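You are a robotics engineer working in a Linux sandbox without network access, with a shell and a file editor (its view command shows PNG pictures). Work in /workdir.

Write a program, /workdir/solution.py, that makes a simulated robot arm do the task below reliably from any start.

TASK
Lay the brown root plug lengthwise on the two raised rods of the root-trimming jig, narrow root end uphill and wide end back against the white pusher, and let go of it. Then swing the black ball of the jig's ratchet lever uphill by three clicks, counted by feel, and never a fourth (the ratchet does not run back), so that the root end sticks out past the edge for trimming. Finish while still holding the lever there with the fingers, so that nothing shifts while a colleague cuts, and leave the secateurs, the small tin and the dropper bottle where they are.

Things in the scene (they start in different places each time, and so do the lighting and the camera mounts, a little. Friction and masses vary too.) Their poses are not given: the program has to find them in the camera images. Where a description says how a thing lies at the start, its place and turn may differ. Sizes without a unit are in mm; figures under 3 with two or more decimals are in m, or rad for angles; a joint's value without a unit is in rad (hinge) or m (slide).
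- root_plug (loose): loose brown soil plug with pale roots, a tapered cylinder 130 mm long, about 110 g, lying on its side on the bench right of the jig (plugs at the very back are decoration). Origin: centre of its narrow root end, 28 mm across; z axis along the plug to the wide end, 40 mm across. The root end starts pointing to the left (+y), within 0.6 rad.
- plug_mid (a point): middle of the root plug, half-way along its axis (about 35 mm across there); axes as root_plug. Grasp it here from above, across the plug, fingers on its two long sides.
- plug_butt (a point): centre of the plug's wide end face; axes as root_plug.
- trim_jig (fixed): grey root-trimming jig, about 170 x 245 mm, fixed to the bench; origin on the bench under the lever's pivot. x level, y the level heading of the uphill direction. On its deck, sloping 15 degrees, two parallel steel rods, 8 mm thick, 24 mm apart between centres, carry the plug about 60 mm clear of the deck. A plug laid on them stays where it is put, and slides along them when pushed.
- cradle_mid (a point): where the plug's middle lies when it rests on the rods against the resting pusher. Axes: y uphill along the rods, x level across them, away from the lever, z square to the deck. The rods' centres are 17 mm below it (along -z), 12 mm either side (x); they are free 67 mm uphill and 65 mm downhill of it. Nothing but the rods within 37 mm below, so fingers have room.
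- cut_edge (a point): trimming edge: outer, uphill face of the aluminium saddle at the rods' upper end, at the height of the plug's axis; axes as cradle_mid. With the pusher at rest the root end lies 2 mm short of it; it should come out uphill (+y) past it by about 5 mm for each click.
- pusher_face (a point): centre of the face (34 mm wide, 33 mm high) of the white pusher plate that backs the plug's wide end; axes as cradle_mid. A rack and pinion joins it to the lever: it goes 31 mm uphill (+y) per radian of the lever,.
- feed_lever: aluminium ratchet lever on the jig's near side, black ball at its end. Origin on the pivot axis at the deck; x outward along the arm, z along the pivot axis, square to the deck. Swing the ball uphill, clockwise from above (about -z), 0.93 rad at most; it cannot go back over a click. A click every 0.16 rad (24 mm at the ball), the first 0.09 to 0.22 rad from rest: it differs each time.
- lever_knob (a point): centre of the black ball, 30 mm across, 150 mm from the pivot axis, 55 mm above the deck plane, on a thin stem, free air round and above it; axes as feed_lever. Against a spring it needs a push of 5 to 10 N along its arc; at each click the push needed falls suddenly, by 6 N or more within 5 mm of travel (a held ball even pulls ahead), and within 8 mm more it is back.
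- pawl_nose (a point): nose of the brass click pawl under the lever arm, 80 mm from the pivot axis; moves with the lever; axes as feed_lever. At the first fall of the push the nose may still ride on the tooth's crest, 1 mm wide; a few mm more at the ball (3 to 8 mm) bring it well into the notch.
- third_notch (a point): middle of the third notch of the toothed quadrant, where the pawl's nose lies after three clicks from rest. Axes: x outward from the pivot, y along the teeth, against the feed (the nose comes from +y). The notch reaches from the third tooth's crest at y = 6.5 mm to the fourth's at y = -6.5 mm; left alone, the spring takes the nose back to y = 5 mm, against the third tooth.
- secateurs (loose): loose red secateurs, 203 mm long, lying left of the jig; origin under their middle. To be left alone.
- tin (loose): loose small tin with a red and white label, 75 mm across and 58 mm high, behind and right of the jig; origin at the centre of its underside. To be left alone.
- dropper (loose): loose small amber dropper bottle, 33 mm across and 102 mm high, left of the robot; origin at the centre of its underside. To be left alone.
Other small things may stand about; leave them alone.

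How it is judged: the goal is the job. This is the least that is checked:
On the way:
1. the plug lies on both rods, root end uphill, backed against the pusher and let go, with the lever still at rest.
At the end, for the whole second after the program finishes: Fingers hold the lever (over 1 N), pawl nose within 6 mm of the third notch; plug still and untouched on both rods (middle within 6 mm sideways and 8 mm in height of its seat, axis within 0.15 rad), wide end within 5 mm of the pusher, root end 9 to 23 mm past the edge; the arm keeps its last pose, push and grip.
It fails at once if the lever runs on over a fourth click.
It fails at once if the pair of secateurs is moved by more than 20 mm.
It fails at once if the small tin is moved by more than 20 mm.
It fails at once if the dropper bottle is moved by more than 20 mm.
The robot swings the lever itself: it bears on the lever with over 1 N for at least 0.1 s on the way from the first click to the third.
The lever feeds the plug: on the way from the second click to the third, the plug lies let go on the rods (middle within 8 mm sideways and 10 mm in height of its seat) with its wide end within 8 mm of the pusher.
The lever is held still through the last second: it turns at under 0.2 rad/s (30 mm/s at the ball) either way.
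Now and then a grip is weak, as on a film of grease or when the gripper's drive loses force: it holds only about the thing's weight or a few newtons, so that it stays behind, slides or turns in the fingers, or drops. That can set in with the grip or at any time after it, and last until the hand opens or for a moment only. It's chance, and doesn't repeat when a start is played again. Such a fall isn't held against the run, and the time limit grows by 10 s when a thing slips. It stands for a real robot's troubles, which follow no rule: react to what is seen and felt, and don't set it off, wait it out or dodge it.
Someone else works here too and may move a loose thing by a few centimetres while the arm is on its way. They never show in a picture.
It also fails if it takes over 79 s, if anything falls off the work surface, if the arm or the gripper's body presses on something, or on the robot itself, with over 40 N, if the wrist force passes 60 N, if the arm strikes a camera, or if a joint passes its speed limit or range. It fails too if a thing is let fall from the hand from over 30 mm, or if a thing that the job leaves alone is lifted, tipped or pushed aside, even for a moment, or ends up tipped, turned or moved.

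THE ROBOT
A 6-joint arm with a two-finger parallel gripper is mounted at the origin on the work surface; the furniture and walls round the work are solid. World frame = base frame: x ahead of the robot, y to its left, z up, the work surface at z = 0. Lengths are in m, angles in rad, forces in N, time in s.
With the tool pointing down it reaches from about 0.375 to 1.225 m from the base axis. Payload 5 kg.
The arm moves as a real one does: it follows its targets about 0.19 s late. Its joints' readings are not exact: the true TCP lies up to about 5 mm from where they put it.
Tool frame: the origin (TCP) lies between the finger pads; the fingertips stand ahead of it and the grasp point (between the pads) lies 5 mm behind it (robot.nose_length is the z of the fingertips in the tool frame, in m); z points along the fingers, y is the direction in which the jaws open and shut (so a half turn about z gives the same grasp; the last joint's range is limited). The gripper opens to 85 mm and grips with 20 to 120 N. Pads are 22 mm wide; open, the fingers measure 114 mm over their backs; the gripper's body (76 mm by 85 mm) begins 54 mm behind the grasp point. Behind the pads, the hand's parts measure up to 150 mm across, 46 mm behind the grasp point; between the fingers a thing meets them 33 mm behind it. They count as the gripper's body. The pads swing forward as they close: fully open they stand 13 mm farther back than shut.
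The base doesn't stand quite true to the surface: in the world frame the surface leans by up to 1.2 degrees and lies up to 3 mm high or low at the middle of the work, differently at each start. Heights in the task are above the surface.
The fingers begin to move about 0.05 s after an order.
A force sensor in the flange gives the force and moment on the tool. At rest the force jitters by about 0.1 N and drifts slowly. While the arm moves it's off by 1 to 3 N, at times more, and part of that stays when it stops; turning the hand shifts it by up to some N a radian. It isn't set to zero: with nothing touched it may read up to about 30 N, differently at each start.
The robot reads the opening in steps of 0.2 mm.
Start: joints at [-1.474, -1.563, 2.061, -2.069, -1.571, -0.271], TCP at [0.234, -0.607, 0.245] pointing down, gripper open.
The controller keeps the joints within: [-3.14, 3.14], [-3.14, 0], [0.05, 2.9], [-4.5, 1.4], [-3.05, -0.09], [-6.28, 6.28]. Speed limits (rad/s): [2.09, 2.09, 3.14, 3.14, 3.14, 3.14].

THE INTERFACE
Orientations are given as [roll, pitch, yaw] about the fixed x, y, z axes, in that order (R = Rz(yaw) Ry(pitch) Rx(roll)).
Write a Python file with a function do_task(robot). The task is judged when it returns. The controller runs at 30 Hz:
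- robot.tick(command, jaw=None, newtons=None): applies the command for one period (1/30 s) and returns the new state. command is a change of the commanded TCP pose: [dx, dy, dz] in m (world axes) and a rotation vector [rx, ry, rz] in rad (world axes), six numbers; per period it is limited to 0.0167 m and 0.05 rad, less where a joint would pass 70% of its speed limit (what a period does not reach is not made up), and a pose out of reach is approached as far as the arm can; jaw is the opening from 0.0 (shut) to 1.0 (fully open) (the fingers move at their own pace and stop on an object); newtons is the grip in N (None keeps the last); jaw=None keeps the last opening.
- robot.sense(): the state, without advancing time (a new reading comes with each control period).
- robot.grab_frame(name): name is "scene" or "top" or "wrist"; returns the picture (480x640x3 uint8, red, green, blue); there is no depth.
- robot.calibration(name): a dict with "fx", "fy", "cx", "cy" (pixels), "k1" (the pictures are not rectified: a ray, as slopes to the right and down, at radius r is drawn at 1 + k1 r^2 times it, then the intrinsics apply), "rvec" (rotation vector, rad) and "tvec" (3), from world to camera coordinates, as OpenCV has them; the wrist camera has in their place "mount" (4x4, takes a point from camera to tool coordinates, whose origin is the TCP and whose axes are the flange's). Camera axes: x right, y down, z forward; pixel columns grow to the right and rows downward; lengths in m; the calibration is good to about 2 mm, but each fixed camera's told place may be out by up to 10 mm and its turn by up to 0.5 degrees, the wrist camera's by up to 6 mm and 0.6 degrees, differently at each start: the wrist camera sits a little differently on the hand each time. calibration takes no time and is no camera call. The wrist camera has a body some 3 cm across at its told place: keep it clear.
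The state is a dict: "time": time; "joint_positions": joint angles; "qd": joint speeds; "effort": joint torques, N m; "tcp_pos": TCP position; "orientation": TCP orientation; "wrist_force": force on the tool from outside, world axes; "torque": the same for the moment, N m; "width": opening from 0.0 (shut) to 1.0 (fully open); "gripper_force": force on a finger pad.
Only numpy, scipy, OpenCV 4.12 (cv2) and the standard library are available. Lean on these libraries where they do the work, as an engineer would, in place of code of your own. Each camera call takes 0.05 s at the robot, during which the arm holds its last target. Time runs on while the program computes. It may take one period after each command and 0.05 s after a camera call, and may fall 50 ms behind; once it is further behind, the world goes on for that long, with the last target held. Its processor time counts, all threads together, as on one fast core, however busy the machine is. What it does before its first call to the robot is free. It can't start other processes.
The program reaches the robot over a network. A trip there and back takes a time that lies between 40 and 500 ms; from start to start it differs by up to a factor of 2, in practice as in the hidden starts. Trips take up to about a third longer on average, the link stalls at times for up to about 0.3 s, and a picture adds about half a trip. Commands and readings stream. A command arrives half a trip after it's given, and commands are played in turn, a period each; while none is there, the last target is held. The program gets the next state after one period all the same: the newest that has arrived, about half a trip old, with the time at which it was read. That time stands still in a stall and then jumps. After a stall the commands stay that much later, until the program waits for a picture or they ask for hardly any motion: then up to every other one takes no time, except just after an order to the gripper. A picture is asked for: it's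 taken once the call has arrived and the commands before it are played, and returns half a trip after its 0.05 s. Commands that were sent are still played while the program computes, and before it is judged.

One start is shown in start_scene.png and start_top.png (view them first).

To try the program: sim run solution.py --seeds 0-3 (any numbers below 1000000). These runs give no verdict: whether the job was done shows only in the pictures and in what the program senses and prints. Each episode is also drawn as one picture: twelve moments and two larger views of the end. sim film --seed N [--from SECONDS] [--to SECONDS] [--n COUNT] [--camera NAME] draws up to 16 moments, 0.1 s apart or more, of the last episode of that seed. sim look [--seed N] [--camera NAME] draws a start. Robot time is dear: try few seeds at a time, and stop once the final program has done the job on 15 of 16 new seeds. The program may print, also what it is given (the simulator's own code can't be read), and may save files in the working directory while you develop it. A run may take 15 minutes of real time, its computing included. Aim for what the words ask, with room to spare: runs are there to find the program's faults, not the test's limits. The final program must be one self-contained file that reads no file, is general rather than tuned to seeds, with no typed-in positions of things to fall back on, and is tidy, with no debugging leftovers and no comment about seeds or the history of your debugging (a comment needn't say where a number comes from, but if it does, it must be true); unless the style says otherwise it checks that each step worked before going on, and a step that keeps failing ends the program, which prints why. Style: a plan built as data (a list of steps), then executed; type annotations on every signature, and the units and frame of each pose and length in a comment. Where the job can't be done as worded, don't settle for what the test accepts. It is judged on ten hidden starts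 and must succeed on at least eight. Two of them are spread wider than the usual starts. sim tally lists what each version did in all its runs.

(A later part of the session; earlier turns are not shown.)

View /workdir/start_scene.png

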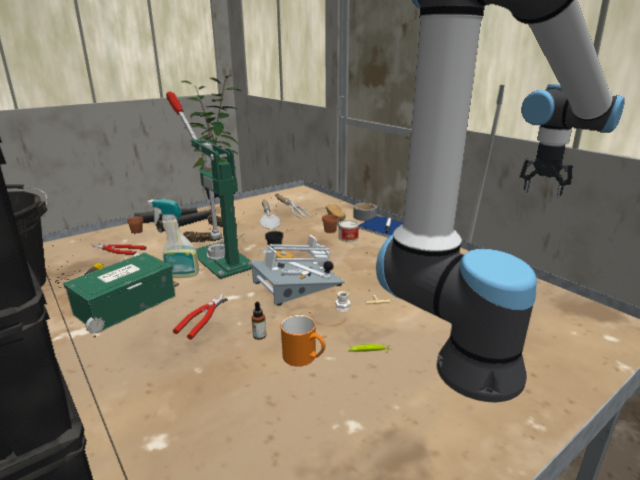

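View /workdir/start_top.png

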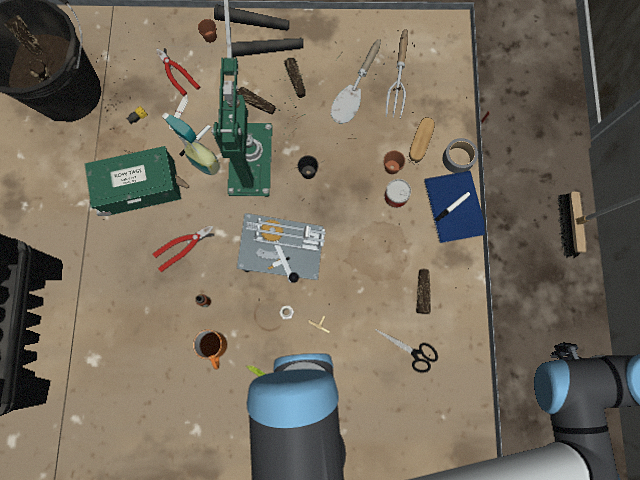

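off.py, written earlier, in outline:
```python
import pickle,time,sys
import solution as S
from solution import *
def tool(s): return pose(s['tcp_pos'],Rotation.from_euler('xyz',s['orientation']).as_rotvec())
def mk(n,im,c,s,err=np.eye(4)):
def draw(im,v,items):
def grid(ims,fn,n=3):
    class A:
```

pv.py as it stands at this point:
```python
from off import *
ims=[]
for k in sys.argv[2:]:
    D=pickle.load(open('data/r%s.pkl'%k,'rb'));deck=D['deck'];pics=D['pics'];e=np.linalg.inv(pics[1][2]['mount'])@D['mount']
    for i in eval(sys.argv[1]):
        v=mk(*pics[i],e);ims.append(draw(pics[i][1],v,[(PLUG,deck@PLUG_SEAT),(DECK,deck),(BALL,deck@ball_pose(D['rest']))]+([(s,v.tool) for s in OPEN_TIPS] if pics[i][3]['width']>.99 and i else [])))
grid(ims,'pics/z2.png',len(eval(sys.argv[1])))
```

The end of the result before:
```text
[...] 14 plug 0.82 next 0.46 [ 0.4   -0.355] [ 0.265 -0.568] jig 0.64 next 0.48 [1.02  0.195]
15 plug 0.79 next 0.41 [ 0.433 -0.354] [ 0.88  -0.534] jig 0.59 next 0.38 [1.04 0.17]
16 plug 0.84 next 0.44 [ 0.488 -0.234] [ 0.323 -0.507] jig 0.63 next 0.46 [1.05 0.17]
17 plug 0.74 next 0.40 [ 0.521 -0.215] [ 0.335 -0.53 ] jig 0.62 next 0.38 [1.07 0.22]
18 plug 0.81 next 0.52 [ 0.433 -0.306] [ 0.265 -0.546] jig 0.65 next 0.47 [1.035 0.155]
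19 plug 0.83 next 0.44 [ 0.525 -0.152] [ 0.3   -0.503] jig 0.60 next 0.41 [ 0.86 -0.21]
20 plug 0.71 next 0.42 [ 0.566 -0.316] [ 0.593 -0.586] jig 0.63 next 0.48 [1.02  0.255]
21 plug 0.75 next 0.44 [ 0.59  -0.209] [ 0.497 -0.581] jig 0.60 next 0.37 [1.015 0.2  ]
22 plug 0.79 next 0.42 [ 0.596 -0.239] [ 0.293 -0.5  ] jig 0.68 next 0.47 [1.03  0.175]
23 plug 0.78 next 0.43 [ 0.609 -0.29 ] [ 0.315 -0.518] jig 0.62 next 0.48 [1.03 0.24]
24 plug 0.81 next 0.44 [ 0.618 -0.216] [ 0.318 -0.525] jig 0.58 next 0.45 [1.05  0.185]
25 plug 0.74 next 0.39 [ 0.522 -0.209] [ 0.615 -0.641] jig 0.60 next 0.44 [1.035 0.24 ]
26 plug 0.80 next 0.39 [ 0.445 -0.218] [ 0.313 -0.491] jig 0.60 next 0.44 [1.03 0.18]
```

```bash
cd /workdir; cat > t5.py <<'E'
from off import *
import glob
fo=S.fit_outlines
def spy(*a):
    x,s=fo(*a);print('   tips',s.reshape(2,-1)[:,-2:].ravel().round(2),'screws',s.reshape(2,-1)[:,2:6].ravel().round(1),x[7:]);return x,s
S.fit_outlines=spy
for f in sorted(glob.glob('data/r*.pkl')):
    D=pickle.load(open(f,'rb'));V=[mk(*p) for p in D['pics'][1:3]];print(f)
    for t in (0,.1,-.15): fit_jig(V,D['deck']@pose((.01,.01,0),(0,0,t)))
E
python3 t5.py; python3 pv.py '[1,2]' 030081 031133
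```

View /workdir/pics/z2.png

```text
data/r003566.pkl
   tips [0.96 0.92 0.97 0.92] screws [0.9 1.  1.  1.  1.  1.  1.  0. ] [ 0.0032 -0.0034  0.0014 -0.0004  0.0012  0.0032]
   tips [0.96 0.92 0.97 0.92] screws [0.9 1.  1.  1.  1.  1.  1.  0. ] [ 0.0032 -0.0034  0.0014 -0.0004  0.0012  0.0031]
   tips [0.96 0.92 0.97 0.92] screws [0.9 1.  1.  1.  1.  1.  1.  0. ] [ 0.0032 -0.0034  0.0014 -0.0004  0.0011  0.0033]
data/r008163.pkl
   tips [0.97 0.91 0.97 0.9 ] screws [0.9 1.  1.  1.  1.  1.  1.  1. ] [-0.0035 -0.0046  0.0021 -0.0011  0.0067  0.0048]
   tips [0.97 0.91 0.97 0.91] screws [0.9 1.  1.  1.  1.  1.  1.  1. ] [-0.0035 -0.0046  0.0021 -0.0011  0.0068  0.0047]
   tips [0.98 0.91 0.97 0.9 ] screws [0.9 1.  1.  1.  1.  1.  1.  1. ] [-0.0035 -0.0046  0.0021 -0.0011  0.0067  0.0049]
data/r009125.pkl
   tips [0.97 0.92 0.98 0.92] screws [0.9 1.  0.9 1.  0.9 1.  0.9 1. ] [-0.0012 -0.0053 -0.0006 -0.0027 -0.0041 -0.0044]
   tips [0.97 0.92 0.98 0.92] screws [0.9 1.  0.9 1.  0.9 1.  1.  1. ] [-0.0012 -0.0053 -0.0006 -0.0027 -0.0041 -0.0044]
   tips [0.97 0.92 0.98 0.92] screws [0.9 1.  0.9 1.  0.9 1.  0.9 1. ] [-0.0012 -0.0053 -0.0006 -0.0027 -0.0042 -0.0042]
data/r020961.pkl
   tips [0.96 0.92 0.96 0.92] screws [1. 1. 1. 1. 1. 1. 1. 0.] [-0.0014 -0.0012  0.0037  0.      0.0035  0.0022]
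   tips [0.96 0.92 0.96 0.92] screws [1. 1. 1. 1. 1. 1. 1. 0.] [-0.0014 -0.0012  0.0037  0.      0.0036  0.0021]
   tips [0.96 0.92 0.96 0.91] screws [1. 1. 1. 1. 1. 1. 1. 0.] [-0.0014 -0.0012  0.0037  0.      0.0035  0.0024]
data/r026183.pkl
   tips [0.96 0.93 0.96 0.92] screws [0.9 1.  0.9 1.  1.  1.  0.9 0.5] [ 0.0015 -0.001   0.0025  0.0028 -0.0033  0.0045]
   tips [0.96 0.93 0.96 0.92] screws [0.9 1.  0.9 1.  1.  1.  0.9 0.5] [ 0.0015 -0.001   0.0025  0.0028 -0.0032  0.0044]
   tips [0.96 0.93 0.96 0.92] screws [0.9 1.  0.9 1.  1.  1.  0.9 0.5] [ 0.0015 -0.001   0.0025  0.0028 -0.0033  0.0047]
data/r028376.pkl
   tips [0.97 0.94 0.96 0.94] screws [0.8 0.9 0.8 1.  0.9 1.  0.9 0. ] [-0.0006  0.0016 -0.0029  0.0003 -0.0001  0.0059]
   tips [0.97 0.94 0.96 0.94] screws [0.8 0.9 0.8 1.  0.9 1.  0.9 0. ] [-0.0007  0.0016 -0.0029  0.0003 -0.0001  0.0058]
   tips [0.97 0.94 0.96 0.94] screws [0.8 0.9 0.8 1.  0.9 1.  0.9 0. ] [-0.0006  0.0016 -0.0029  0.0003 -0.0002  0.006 ]
data/r030081.pkl
   tips [0.96 0.92 0.96 0.92] screws [1.  0.9 1.  0.9 0.9 0.9 1.  1. ] [ 0.0012 -0.0024  0.002   0.0013 -0.0014 -0.0057]
   tips [0.96 0.91 0.96 0.91] screws [1.  0.9 1.  0.9 0.9 0.9 1.  1. ] [ 0.0012 -0.0024  0.0019  0.0014 -0.0013 -0.0059]
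   tips [0.96 0.92 0.96 0.92] screws [1.  0.9 1.  0.9 0.9 0.9 1.  1. ] [ 0.0013 -0.0024  0.002   0.0011 -0.0016 -0.0055]
data/r031133.pkl
   tips [0.92 0.92 0.97 0.91] screws [1. 1. 1. 1. 1. 1. 1. 1.] [-0.0027 -0.0024  0.0031 -0.0087 -0.003   0.001 ]
   tips [0.92 0.93 0.97 0.92] screws [1. 1. 1. 1. 1. 1. 1. 1.] [-0.0027 -0.0024  0.0031 -0.0087 -0.0029  0.0008]
   tips [0.92 0.92 0.97 0.91] screws [1. 1. 1. 1. 1. 1. 1. 1.] [-0.0027 -0.0024  0.0031 -0.0088 -0.003   0.0011]
```

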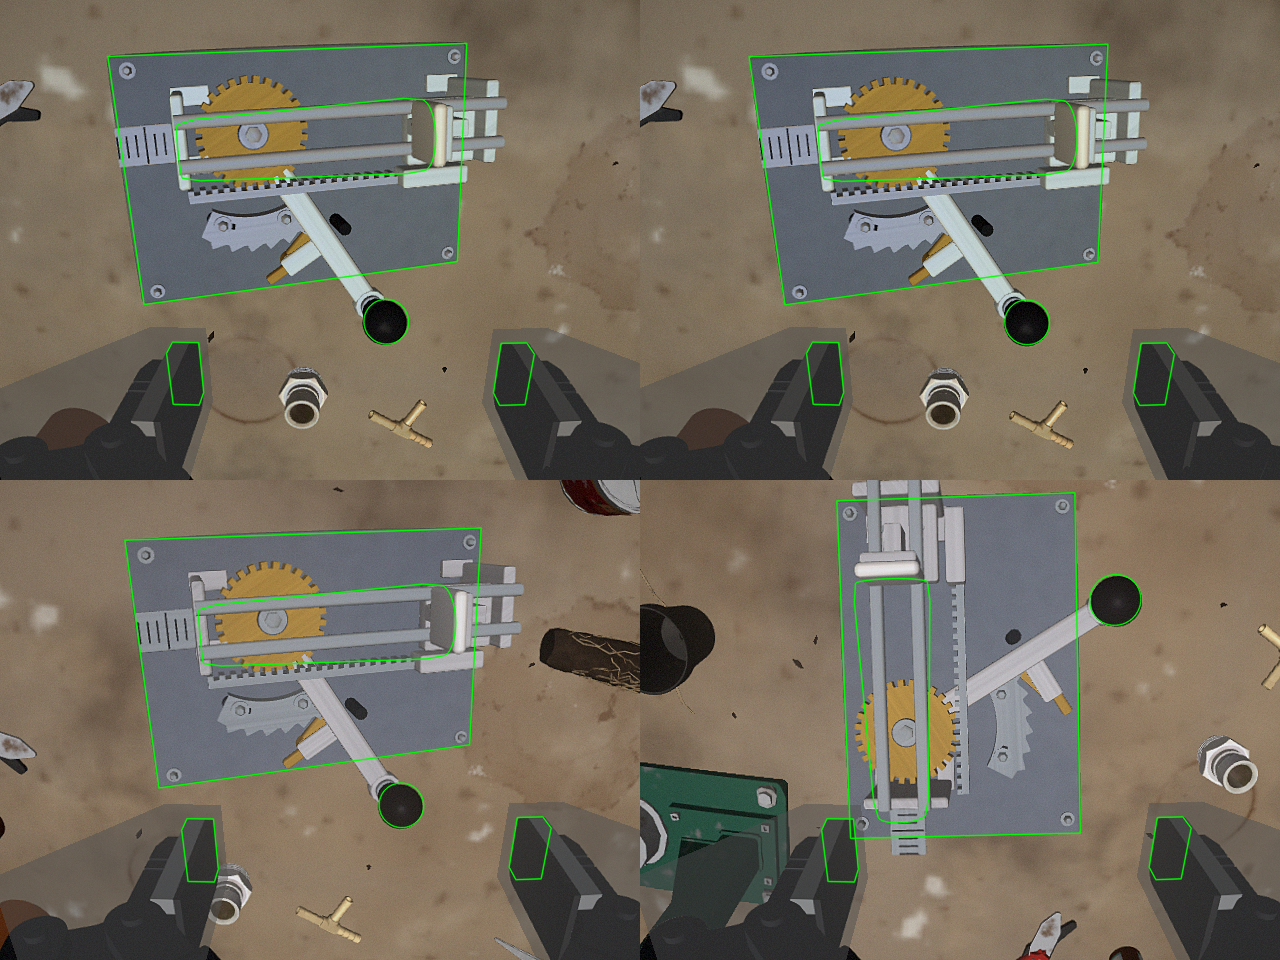

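```bash
cd /workdir; sed -n 78,135p solution.py; echo ...; sed -n '/^# -* the arm/,$p' solution.py; awk 'length>120{print FILENAME": "FNR}' solution.py
```

```text
def sphere(radius: float) -> Array:
    """Surface points (m) of a sphere about the origin."""
    return np.vstack([disc((0, 0, radius * np.sin(a)), radius * np.cos(a))
                      for a in np.linspace(-1.5, 1.5, 21)])


def turned(*profile: tuple[float, float]) -> Array:
    """Rim points of a round body along x, from (x, radius) pairs in m."""
    return np.vstack([disc((x, 0, 0), radius, (1, 2)) for x, radius in profile])


# ---------------------------------------------------------------- what the things are like

@dataclass(frozen=True)
class Shape:
    """A convex part whose outline can be found in a picture."""
    points: Array           # m, in the frame of the thing it belongs to
    cue: str                # the cue that is higher inside the outline than outside
    reach: float = np.inf   # px, widest search in which it is not mistaken for a neighbour
    on_hand: bool = False


SLOPE = np.radians(15)
DECK_IN_BENCH = pose((0, 0, 0.056), (SLOPE, 0, 0))
DECK = Shape(box((-0.118, 0.050), (-0.161, 0.082), (-0.002,)), "grey")                # deck frame
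SCREWS = [Shape(disc((x, y, 0.001), 0.005), "bright", reach=6)                        # deck frame
          for x in (-0.108, 0.040) for y in (-0.1505, 0.070)]
PINION = disc((0, 0, 0.042), 0.030)                                                   # m, deck frame
SEAT_RISE = 0.053                       # rad, the taper tilts the plug's axis against the rods
PLUG_SEAT = facing_down((0, -0.021, 0.081), -np.pi / 2, SEAT_RISE)                    # deck frame

BALL = Shape(sphere(0.015), "dark")     # about its centre
BALL_WIDTHS = (0.024, 0.032)            # m, openings at which the pads hold the ball
LEVER_RADIUS, BALL_HEIGHT = 0.150, 0.055    # m, ball centre from the pivot axis and over the deck
LEVER_REST = -0.534                     # rad, first guess for the fit
CLICK_PITCH = 0.16                      # rad
FIRST_CLICK = (0.09, 0.22)              # rad from rest, earliest and latest
CLICKS = 3
PAST_CREST = 0.025                      # rad from a tooth's crest to the foot of its notch, where the push returns
INTO_NOTCH = 0.060                      # rad from the foot of a notch to its middle

PLUG = Shape(turned((-0.064, 0.0135), (-0.055, 0.0155), (0.055, 0.0203), (0.065, 0.0193)),
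             "dark")                    # plug frame, with its roots
PLUG_HEIGHT, PLUG_RISE = 0.018, 0.046   # m and rad, its middle and its axis as it lies on the bench
PLUG_WIDTHS = (0.029, 0.044)            # m, openings at which the pads can be on the plug

FULL_OPENING = 0.085                    # m
OPEN_TIPS = [Shape(box((-0.007, 0.0098), (side * 0.0425, side * 0.050), (-0.005, 0.001)), "dark", on_hand=True)
             for side in (-1, 1)]       # tool frame, as the wrist camera sees the open fingertips

# The hand, opened for the plug, as (half size in x, half size in y, front z) in m in the tool frame.
HAND_BLOCKS = np.array([(0.014, 0.043, -0.010), (0.020, 0.068, -0.040), (0.038, 0.043, -0.059)])
JIG_TOPS = np.array([(x, y, z) for xs, ys, z in (((-0.045, 0.025), (-0.160, 0.080), 0.065),  # rods, saddles and rack
                                                 ((-0.017, 0.017), (-0.100, -0.087), 0.099),  # pusher
                                                 ((-0.143, -0.115), (-0.090, -0.062), 0.068))  # resting ball
                     for x in np.linspace(*xs, 7) for y in np.linspace(*ys, 21)])     # m, deck frame
TIN_RADIUS, TIN_HEIGHT = 0.0375, 0.058  # m

...
# ---------------------------------------------------------------- the arm

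RATE = 30                       # commands a second
SPEED, TURN_RATE = 0.42, 1.35   # m/s and rad/s, peaks in free air
HEADINGS = (-5.2, 2.6)          # rad, hand headings that keep the last joint inside its range
TOUCH_FORCE = 3.5               # N, a planned contact
BUMP = 12.0                     # N, an unplanned contact
CLEAR_HEIGHT = 0.19             # m, world z of the TCP at which hand and plug pass over the jig


class Arm:
    """Streams smooth moves to the robot and keeps track of the commanded pose."""

    def __init__(self, robot: Any) -> None:
        self.robot = robot
        self.state = robot.sense()
        self.target = self.tool                 # commanded world pose of the tool
        self.yaw = heading(self.target)         # rad, not wrapped
        self.mount = np.array(robot.calibration("wrist")["mount"])  # wrist camera, tool frame
        self.offset = np.zeros(3)               # N, tool frame, the reading with nothing touched

    @property
    def tool(self) -> Pose:
        """World pose of the tool as last read."""
        return pose(self.state["tcp_pos"], Rotation.from_euler("xyz", self.state["orientation"]).as_rotvec())

    @property
    def opening(self) -> float:
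        """Gap (m) between the pads."""
        return self.state["width"] * FULL_OPENING

    @property
    def force(self) -> Array:
        """Force (N, world axes) on the tool since it was last zeroed."""
        return self.state["wrist_force"] - self.tool[:3, :3] @ self.offset

    def step(self, target: Pose, opening: float | None = None, newtons: float | None = None) -> None:
        """Command a nearby world pose, and perhaps an opening (m), for one period."""
        turn = Rotation.from_matrix(target[:3, :3] @ self.target[:3, :3].T).as_rotvec()
        jaw = None if opening is None else opening / FULL_OPENING
        self.state = self.robot.tick(np.r_[target[:3, 3] - self.target[:3, 3], turn], jaw, newtons)
        self.yaw += (heading(target) - self.yaw + np.pi) % (2 * np.pi) - np.pi
        self.target = target

    def wait(self, seconds: float, until: Callable[[], bool] = lambda: False) -> bool:
        """Hold the target for a time or until a condition holds; tell whether it did."""
        for _ in range(round(seconds * RATE)):
            self.step(self.target)
            if until():
                return True
        return False

    def move(self, goal: Pose, speed: float = SPEED, stop: Callable[[], bool] = lambda: False) -> bool:
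        """Stream a straight move to a world pose; False if stop cut it short."""
        start = self.target
        spin = (heading(goal) - self.yaw + np.pi) % (2 * np.pi) - np.pi
        if not HEADINGS[0] < self.yaw + spin < HEADINGS[1]:
            spin -= 2 * np.pi * np.sign(self.yaw + spin)
        lean = Rotation.from_matrix((pose(turn=(0, 0, spin)) @ start)[:3, :3].T @ goal[:3, :3]).as_rotvec()
        travel = goal[:3, 3] - start[:3, 3]
        cruise = max(np.linalg.norm(travel) / speed, np.hypot(spin, np.linalg.norm(lean)) / TURN_RATE)
        pace = np.convolve(np.ones(int(cruise * RATE) + 1), np.hanning(14)[1:-1])
        for part in np.cumsum(pace) / pace.sum():
            target = pose(turn=(0, 0, part * spin)) @ start @ pose(turn=part * lean)
            target[:3, 3] = start[:3, 3] + part * travel
            self.step(target)
            if stop():
                return False
        return True

    def travel(self, goal: Pose, speed: float = SPEED, stop: Callable[[], bool] = lambda: False) -> bool:
        """Like move, but go over the things on the bench unless the goal is close by."""
        route = [goal]
        if np.linalg.norm((goal - self.target)[:2, 3]) > 0.06 or gap(self.target, goal)[1] > 0.5:
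            route = [shifted(end, (0, 0, CLEAR_HEIGHT - end[2, 3]))
                     for end in (self.target, goal) if end[2, 3] < CLEAR_HEIGHT - 0.02] + route
        return all(self.move(waypoint, speed, stop) for waypoint in route)

    def arrived(self) -> bool:
        """Whether the tool is read at its target."""
        distance, angle = gap(self.tool, self.target)
        return distance < 0.0005 and angle < 0.003

    def bumped(self) -> bool:
        """Whether the tool bears on something harder than any planned touch."""
        return bool(np.linalg.norm(self.force) > BUMP)

    def zero_force(self) -> None:
        """Take the present reading as that with nothing touched."""
        self.offset = self.tool[:3, :3].T @ self.state["wrist_force"]

    def set_jaws(self, opening: float, newtons: float | None = None) -> None:
        """Order an opening (m) without waiting for it."""
        self.step(self.target, opening, newtons)

    def open(self, opening: float) -> None:
        """Set the jaws to an opening (m) and wait until they are at least that wide."""
        self.set_jaws(opening)
        if not self.wait(2.5, lambda: self.opening > opening - 0.004):
            raise StepFailed("the fingers do not open")

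    def close(self, newtons: float, opening: float = 0.0) -> None:
        """Close the jaws, no further than an opening (m), and wait until they have stopped."""
        before = self.opening
        self.set_jaws(opening, newtons)
        self.wait(2.0, lambda: self.opening < before - 0.003)
        for _ in range(12):
            before, read_at = self.opening, self.state["time"]
            self.wait(1.0, lambda: self.state["time"] > read_at + 0.12)
            if before - self.opening < 0.0005:
                return

    def look(self) -> View:
        """A wrist picture, taken once the arm has come to rest."""
        self.wait(0.45, self.arrived)
        for _ in range(4):
            image = self.robot.grab_frame("wrist")
            self.state = self.robot.sense()
            if self.arrived():
                break
            self.wait(0.2)
        view = View(image, self.robot.calibration("wrist"), self.tool @ self.mount, self.tool)
        view.hide_fingers(self.opening)
        return view

    def look_from_top(self) -> View:
        """A picture from the fixed overhead camera."""
        lens = self.robot.calibration("top")
        return View(self.robot.grab_frame("top"), lens, np.linalg.inv(pose(lens["tvec"], lens["rvec"])))

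    def viewpoint(self, point: Array, yaw: float, distance: float) -> Pose:
        """Upright tool pose that shows a world point (m) above the fingers, from a distance (m)."""
        tool = facing_down((0, 0, 0), yaw)
        return shifted(tool, point - apply(tool @ self.mount, (0, -0.08 * distance, distance)))

    def touch(self, direction: Array, limit: float, lead: float, stop: Callable[[], bool]) -> bool:
        """Creep up to limit (m) along a world direction, and end where something was first felt.

        The target never runs more than lead (m) ahead of the last reading, which bounds the
        force whatever the delay of the link.
        """
        self.wait(1.5, self.arrived)
        self.zero_force()
        start, sent, free = self.target, 0.0, 0.0
        for _ in range(12 * RATE):
            reached = float((self.tool[:3, 3] - start[:3, 3]) @ direction)
            resistance = -self.force @ direction
            if resistance > TOUCH_FORCE:
                self.step(shifted(start, max(free, reached - 0.0005) * direction))
                return True
            if resistance < TOUCH_FORCE / 2:
                free = reached
            if reached > limit - 0.0003 or stop():
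                break
            sent = min(sent + 3 * lead / RATE, reached + lead, limit)
            self.step(shifted(start, sent * direction))
        return False


# ---------------------------------------------------------------- the job

PLUG_OPENING, BALL_OPENING = 0.054, 0.060   # m
PLUG_SHUT = 0.027                           # m, so that the fingers cannot wedge down on a slipped plug
PLUG_GRIP, BALL_GRIP = 25.0, 35.0           # N
SWING_RATE, SWING_LEAD = 0.07, 0.05         # rad/s, and rad by which the target may lead the reading
CLICK_FALL, CLICK_RETURN = 1.7, 1.4         # N, least fall and return of the smoothed push at a click
PLUG_FIT = 0.6                              # least share of the plug's outline that must fit


@dataclass
class Job:
    """The arm and what is known so far."""
    arm: Arm
    home: Pose                                                  # world pose of the tool at the start
    deck: Pose = field(default_factory=lambda: np.eye(4))       # world pose
    plug: Pose = field(default_factory=lambda: np.eye(4))       # world pose when last seen
    grasp: Pose = field(default_factory=lambda: np.eye(4))      # world pose of the tool gripping it
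    held: Pose = field(default_factory=lambda: np.eye(4))       # the plug in the tool frame
    rest: float = 0.0                                           # rad, lever angle at rest
    lever: float = 0.0                                          # rad, lever angle when last seen
    clicks: list[float] = field(default_factory=list)           # rad, lever angles of the clicks

    @property
    def bench(self) -> Pose:
        """World pose of the bench frame."""
        return self.deck @ np.linalg.inv(DECK_IN_BENCH)

    def hand_on_ball(self, angle: float) -> Pose:
        """World pose of the tool holding the ball at a lever angle, jaws along the ball's travel."""
        return self.deck @ ball_pose(angle) @ pose(turn=(np.pi, 0, 0))


def over_jig(job: Job, point: Array) -> bool:
    """Whether a world point (m) lies above the deck."""
    outline = apply(DECK_IN_BENCH, DECK.points)[:, :2]
    place = apply(np.linalg.inv(job.bench), point)[:2]
    return bool(np.all((place > outline.min(axis=0)) & (place < outline.max(axis=0))))


def spot_plug(job: Job, view: View, centre: Array, half_size: Sequence[float]) -> tuple[Pose, float]:
    """Search a rectangle (half sides in m) about a world point for the plug; return as fit_plug does."""
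    def search(frame: Pose, height: float, rise: float, doubt: Sequence[float]) -> tuple[Pose, float]:
        x, y, _ = apply(np.linalg.inv(frame), centre)
        score, found = view.match("soil", PLUG_PATTERN, frame @ pose((x, y, height)), half_size, 0.003)
        guesses = [found @ facing_down((0, 0, 0), yaw, rise) for yaw in (0, np.pi)]
        reach = max(0.012 * view.matrix[0, 0] / gap(view.camera, found)[0], 5)
        plug, share = fit_plug(view, guesses, (0.01, 0.01, *doubt, 0.1), reach)
        return plug, share if score > 0.3 else 0.0

    plug, share = search(job.bench, PLUG_HEIGHT, PLUG_RISE, (0.0015, 0.005))
    if share < PLUG_FIT or over_jig(job, plug[:3, 3]):
        fallen = [search(job.deck, height, SEAT_RISE, (0.01, 0.1)) for height in (0.025, 0.055, 0.085)]
        plug, share = max(fallen, key=lambda fit: fit[1])
    print(f"  plug at {plug[:3, 3].round(4)}, heading {heading(plug):.2f}, fit {share:.2f}")
    return plug, share


def spot_plug_from_top(job: Job, view: View) -> None:
    """Find the plug on or to the right of the jig, short of the decoration at the back."""
    job.plug, share = spot_plug(job, view, job.deck[:3, 3] + (-0.08, -0.32, 0), (0.32, 0.40))
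    if share < PLUG_FIT:
        raise StepFailed("the overhead camera does not show the plug")


def survey(job: Job) -> None:
    """Find the jig and the plug roughly in the overhead picture."""
    view = job.arm.look_from_top()
    score, found = view.match("grey", JIG_PATTERN, pose((0.7, 0, DECK_IN_BENCH[2, 3])), (0.4, 0.55), 0.005)
    print(f"  jig at {found[:2, 3].round(3)}, heading {heading(found):.2f}, match {score:.2f}")
    if score < 0.3:
        raise StepFailed("the overhead camera does not show the jig")
    job.deck = found @ pose(turn=(SLOPE, 0, 0))
    spot_plug_from_top(job, view)


def measure_jig(job: Job) -> None:
    """Measure the jig, and where the wrist camera really sits, from two headings."""
    arm = job.arm
    centre = apply(job.deck, (-0.045, -0.040, 0.02))
    views = []
    for turn in (0.0, -np.pi / 2):
        arm.travel(arm.viewpoint(centre, heading(job.deck) + turn, 0.35))
        views.append(arm.look())
    guesses = [job.bench @ pose(turn=(0, 0, turn)) @ DECK_IN_BENCH for turn in (0, -0.08, 0.08)]
    share, deck, rest, error = max((fit_jig(views, guess) for guess in guesses), key=lambda fit: fit[0])
    print(f"  pivot at {deck[:3, 3].round(4)}, camera off by {error[:3, 3].round(4)} m, fit {share:.2f}")
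    if share < 0.55:
        raise StepFailed("the jig's outline does not fit the wrist pictures")
    job.deck, job.rest, job.lever = deck, rest, rest
    arm.mount = arm.mount @ error


def spot_obstacles(job: Job, view: View, centre: Array) -> Array:
    """World points (m) on top of the jig, and of the tin if it stands near a world point."""
    x, y, _ = apply(np.linalg.inv(job.bench), centre)
    score, lid = view.match("pale", TIN_PATTERN, job.bench @ pose((x, y, TIN_HEIGHT)), (0.17, 0.17), 0.004)
    points = apply(job.deck, JIG_TOPS)
    if score > 0.5 and not over_jig(job, lid[:3, 3]):
        points = np.vstack([points, apply(lid, disc((0, 0, 0), TIN_RADIUS))])
    return points


def plan_grasp(job: Job, obstacles: Array) -> None:
    """Choose the grasp of the plug, leaning the hand round the plug's axis only if it needs the room."""
    options = []
    for lean in (0.0, -0.15, 0.15, -0.3, 0.3):
        held = pose((0, 0, 0.0005 + 0.016 * abs(lean)))     # keeps the lower fingertip off the bench
        grasp = job.plug @ pose(turn=(lean, 0, 0)) @ np.linalg.inv(held)
        points = apply(np.linalg.inv(grasp), obstacles)
        points[:, :2] = np.abs(points[:, :2])
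        room = (points[:, None] - HAND_BLOCKS).max(axis=2).min()
        options.append((min(room, 0.008), grasp, held))
    room, job.grasp, job.held = max(options, key=lambda option: option[0])
    if room < -0.011:
        raise StepFailed("there is no room for the fingers beside the plug")


def find_plug(job: Job) -> None:
    """Find the plug with the wrist camera and hover just over it, looking until it stays put."""
    arm = job.arm
    arm.open(PLUG_OPENING)
    last_seen = np.r_[job.plug[:2, 3], 0.1 if over_jig(job, job.plug[:3, 3]) else PLUG_HEIGHT]
    arm.travel(arm.viewpoint(last_seen, heading(job.plug), 0.34))
    view = arm.look()
    plug, share = spot_plug(job, view, last_seen, (0.22, 0.22))
    if share < PLUG_FIT:
        arm.travel(job.home)
        arm.wait(0.3)
        spot_plug_from_top(job, arm.look_from_top())
        raise StepFailed("the plug is no longer where it was seen")
    obstacles = spot_obstacles(job, view, plug[:3, 3])
    job.plug = plug
    for _ in range(3):
        plan_grasp(job, obstacles)
        arm.travel(job.grasp @ pose((0, 0, -0.06)))
        plug, share = spot_plug(job, arm.look(), job.plug[:3, 3], (0.15, 0.15))
        if share < PLUG_FIT:
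            break
        distance, angle = gap(plug, job.plug)
        job.plug = plug
        if distance < 0.006 and angle < 0.1:
            plan_grasp(job, obstacles)
            return
    raise StepFailed("the plug does not stay where it was seen")


def plug_lost(arm: Arm) -> bool:
    """Whether the pads are no longer a plug's width apart."""
    return not PLUG_WIDTHS[0] < arm.opening < PLUG_WIDTHS[1]


def see_plug_in_hand(job: Job) -> bool:
    """Measure how the plug lies between the pads; tell whether it has slipped since the last look."""
    view = job.arm.look()
    expected = view.tool @ job.held
    spread = (0.01, 0.0005, 0.002, 0.03, 0.01)
    plug, share = fit_plug(view, [expected], spread, 40)
    if share < 0.62:
        tilted = [expected @ pose(turn=(0, tilt, 0)) for tilt in (0, -0.45, -0.3, -0.15, 0.15, 0.3, 0.45)]
        plug, share = fit_plug(view, tilted, spread, 60)
    job.plug = expected
    if plug_lost(job.arm):
        raise StepFailed("the plug has slipped out of the hand")
    distance, angle = gap(plug, expected)
    print(f"  plug moved {distance:.4f} m and {angle:.2f} rad in the hand, fit {share:.2f}")
    if share < 0.45:
        return True
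    seen = np.linalg.inv(view.tool) @ plug
    job.held = pose(seen[:3, 3], Rotation.align_vectors(seen[:3, 0], (1, 0, 0))[0].as_rotvec())
    return distance > 0.006 or angle > 0.12


def pick_plug(job: Job) -> None:
    """Grasp the plug across its middle, lift it a little and see that it came along."""
    arm, grasp = job.arm, job.grasp
    above = grasp @ pose((0, 0, -0.06))
    arm.move(above)
    arm.zero_force()
    if not arm.move(grasp, 0.05, arm.bumped):
        arm.move(above)
        raise StepFailed("the fingers met something on the way down")
    arm.wait(0.3)
    arm.close(PLUG_GRIP, PLUG_SHUT)
    print(f"  gripped {arm.opening:.4f} m with {arm.state['gripper_force']:.0f} N")
    if plug_lost(arm):
        raise StepFailed("the fingers missed the plug")
    arm.move(shifted(grasp, (0, 0, 0.022)), 0.15)
    if see_plug_in_hand(job) or arm.state["gripper_force"] < PLUG_GRIP / 3:
        arm.touch(np.array([0, 0, -1.0]), 0.020, 0.0028, partial(plug_lost, arm))
        arm.open(PLUG_OPENING)
        raise StepFailed("the grip was weak, so the plug was put down again")


def over_seat(job: Job, uphill: float, height: float) -> Pose:
    """World pose of the tool with the held plug uphill of and above its seat (m, deck axes)."""
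    return job.deck @ shifted(PLUG_SEAT, (0, uphill, height)) @ np.linalg.inv(job.held)


def carry_plug(job: Job) -> None:
    """Turn the plug over the bench, bring it over the rods and see how it lies in the hand there."""
    arm = job.arm
    goal = over_seat(job, 0.007, 0.025)
    turned = facing_down((*arm.target[:2, 3], CLEAR_HEIGHT), heading(goal))
    for waypoint in ([goal] if gap(arm.target, goal)[1] < 0.8 else [turned, goal]):
        if not arm.travel(waypoint, 0.25, partial(plug_lost, arm)):
            job.plug = arm.tool
            raise StepFailed("the plug fell from the hand")
    see_plug_in_hand(job)


def seat_plug(job: Job) -> None:
    """Lower the plug onto the rods and slide it back against the pusher, both by touch.

    A plug that slips here stays on the rods, so the picture after letting go decides.
    """
    arm = job.arm
    up, uphill = job.deck[:3, 2], job.deck[:3, 1]
    lost = partial(plug_lost, arm)
    arm.move(over_seat(job, 0.006, 0.025))
    on_rods = arm.touch(-up, 0.019, 0.0028, lost) or arm.touch(-up, 0.012, 0.0014, lost)
    arm.move(shifted(arm.target, 0.0012 * up))
    at_pusher = arm.touch(-uphill, 0.011, 0.0016, lost)
    arm.move(shifted(arm.target, -0.001 * up))
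    seated = apply(np.linalg.inv(job.deck), (arm.target @ job.held)[:3, 3]) - PLUG_SEAT[:3, 3]
    print(f"  felt the rods: {on_rods}, the pusher: {at_pusher}, {seated.round(4)} m from the seat")


def release_plug(job: Job) -> None:
    """Let go, draw back and see that the plug lies on the rods against the pusher."""
    arm = job.arm
    arm.open(PLUG_OPENING)
    arm.move(shifted(arm.target, 0.06 * job.deck[:3, 2]))
    job.plug, share = fit_plug(arm.look(), [job.deck @ PLUG_SEAT], (0.01, 0.004, 0.002, 0.02, 0.05), 25)
    seen = np.linalg.inv(job.deck) @ job.plug
    off, angle = seen[:3, 3] - PLUG_SEAT[:3, 3], gap(seen, PLUG_SEAT)[1]
    print(f"  plug {off.round(4)} m from its seat, turned {angle:.2f} rad, fit {share:.2f}")
    if share < PLUG_FIT or np.any(np.abs(off) > (0.004, 0.004, 0.006)) or angle > 0.1:
        raise StepFailed("the plug does not lie in its seat")


def note_click(job: Job, angle: float) -> None:
    """Book a click at a lever angle (rad), and any that must have gone by unfelt before it."""
    if job.clicks:
        count = len(job.clicks) + round((angle - job.clicks[-1]) / CLICK_PITCH)
    else:
        count = 1 + round((angle - PAST_CREST - job.rest - np.mean(FIRST_CLICK)) / CLICK_PITCH)
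    job.clicks = [angle - CLICK_PITCH * earlier for earlier in reversed(range(max(count, 1)))]
    print(f"  click {len(job.clicks)} at {angle - job.rest:.3f} rad from rest")


def ball_held(arm: Arm) -> bool:
    """Whether the pads are shut on the ball."""
    return BALL_WIDTHS[0] < arm.opening < BALL_WIDTHS[1]


def find_ball(job: Job) -> None:
    """Look at the ball from just above it. A lever that has been let go lies back against a tooth."""
    arm = job.arm
    arm.open(FULL_OPENING)
    arm.travel(job.hand_on_ball(job.lever) @ pose((0, 0, -0.06)))
    view = arm.look()
    deck = np.linalg.inv(view.camera) @ job.deck
    fits = []
    for guess in (job.lever, job.lever - CLICK_PITCH / 2, job.lever - CLICK_PITCH):
        x, shares = fit_outlines([(view, BALL)], lambda x: [deck @ ball_pose(guess + x[0]) @ pose((x[1], 0, x[2]))],
                                 (0.1, 0.002, 0.001), (30, 20, 10, 5, 3))
        fits.append((shares[0], guess + x[0]))
    share, angle = max(fits)
    print(f"  ball at {angle - job.rest:.3f} rad from rest, fit {share:.2f}")
    if share < 0.6:
        raise StepFailed("the wrist camera does not show the ball")
    job.lever = angle
    if angle - job.rest < FIRST_CLICK[0] / 2:
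        job.rest, job.clicks = angle, []
    else:
        note_click(job, angle)


def grasp_ball(job: Job) -> None:
    """Take the ball between the pads, a hair ahead so as not to press the lever backwards."""
    arm = job.arm
    job.lever += 0.004
    arm.set_jaws(BALL_OPENING)
    arm.move(job.hand_on_ball(job.lever), 0.12)
    arm.wait(0.4)
    arm.zero_force()
    arm.close(BALL_GRIP)
    print(f"  gripped {arm.opening:.4f} m with {arm.state['gripper_force']:.0f} N")
    if not ball_held(arm):
        raise StepFailed("the fingers missed the ball")


def dip_end(trace: Sequence[tuple[float, float]]) -> float | None:
    """Lever angle (rad) at which the push came back, if (angle, push in N) readings end in a click's dip."""
    angles, pushes = np.array(sorted(trace)).T
    end = angles[-1] - 0.016
    before, dip, after = (np.median(np.interp(end + np.linspace(*span, 15), angles, pushes))
                          for span in ((-0.085, -0.045), (-0.022, -0.002), (0.004, 0.016)))
    return float(end) if before - dip > CLICK_FALL and after - dip > CLICK_RETURN else None


def swing_lever(job: Job) -> None:
    """Swing the ball uphill, counting the falls of the push, and stop in the middle of the third notch.

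    The target goes no further than the notch after the last click counted, so a late
    reading cannot carry the lever over a fourth tooth.
    """
    arm = job.arm
    sent, read_at = job.lever, -1.0
    trace: list[tuple[float, float]] = []
    for _ in range(25 * RATE):
        x, y, _ = apply(np.linalg.inv(job.deck), arm.tool[:3, 3])
        job.lever = float(np.arctan2(y, -x))
        if not ball_held(arm) or np.linalg.norm(arm.force) > 35:
            raise StepFailed("the ball does not follow the fingers")
        if job.clicks:
            earliest, latest = job.clicks[-1] + CLICK_PITCH - 0.035, job.clicks[-1] + CLICK_PITCH
        else:
            earliest, latest = job.rest + FIRST_CLICK[0] - 0.01, job.rest + FIRST_CLICK[1] + PAST_CREST
        counting = len(job.clicks) < CLICKS
        goal = (latest if counting else job.clicks[-1]) + INTO_NOTCH
        if counting and arm.state["time"] > read_at:
            read_at = arm.state["time"]
            trace.append((job.lever, -arm.force @ (job.deck @ ball_pose(job.lever))[:3, 1]))
            click = dip_end(trace)
            if click is not None and click > earliest:
                note_click(job, click)
                continue
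        if job.lever > goal - 0.004:
            if counting:
                raise StepFailed(f"click {len(job.clicks) + 1} was not felt")
            return
        sent = max(sent, min(sent + SWING_RATE / RATE, job.lever + SWING_LEAD, goal))
        arm.step(job.hand_on_ball(sent))
    raise StepFailed("the lever does not advance")


def hold_lever(job: Job) -> None:
    """Come to rest and see that the fingers still bear on the ball."""
    arm = job.arm
    arm.wait(0.8)
    print(f"  holding {job.lever - job.rest:.3f} rad from rest with {arm.state['gripper_force']:.0f} N")
    if not ball_held(arm) or arm.state["gripper_force"] < 2:
        raise StepFailed("the fingers have lost the ball")


@dataclass(frozen=True)
class Step:
    """One step of the plan. If it fails, the plan goes on from back_to."""
    action: Callable[[Job], None]
    back_to: Callable[[Job], None]
    tries: int = 3


PLAN = [
    Step(survey, back_to=survey),
    Step(measure_jig, back_to=measure_jig),
    Step(find_plug, back_to=find_plug),
    Step(pick_plug, back_to=find_plug),
    Step(carry_plug, back_to=find_plug),
    Step(seat_plug, back_to=find_plug),
    Step(release_plug, back_to=find_plug),
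    Step(find_ball, back_to=find_ball),
    Step(grasp_ball, back_to=find_ball),
    Step(swing_lever, back_to=find_ball),
    Step(hold_lever, back_to=find_ball),
]


def do_task(robot: Any) -> None:
    """Run the plan, going back after a failed step until that step is out of tries."""
    arm = Arm(robot)
    job = Job(arm, home=arm.target)
    actions = [step.action for step in PLAN]
    failures: Counter[int] = Counter()
    index = 0
    while index < len(PLAN):
        step = PLAN[index]
        print(f"{arm.state['time']:5.1f} s  {step.action.__name__}")
        try:
            step.action(job)
            index += 1
        except StepFailed as reason:
            failures[index] += 1
            print(f"  failed: {reason}")
            if failures[index] >= step.tries:
                print(f"Giving up: {step.action.__name__} failed {step.tries} times; last, {reason}.")
                return
            index = actions.index(step.back_to)
    print(f"{arm.state['time']:5.1f} s  done: the lever is held in its third notch")
```

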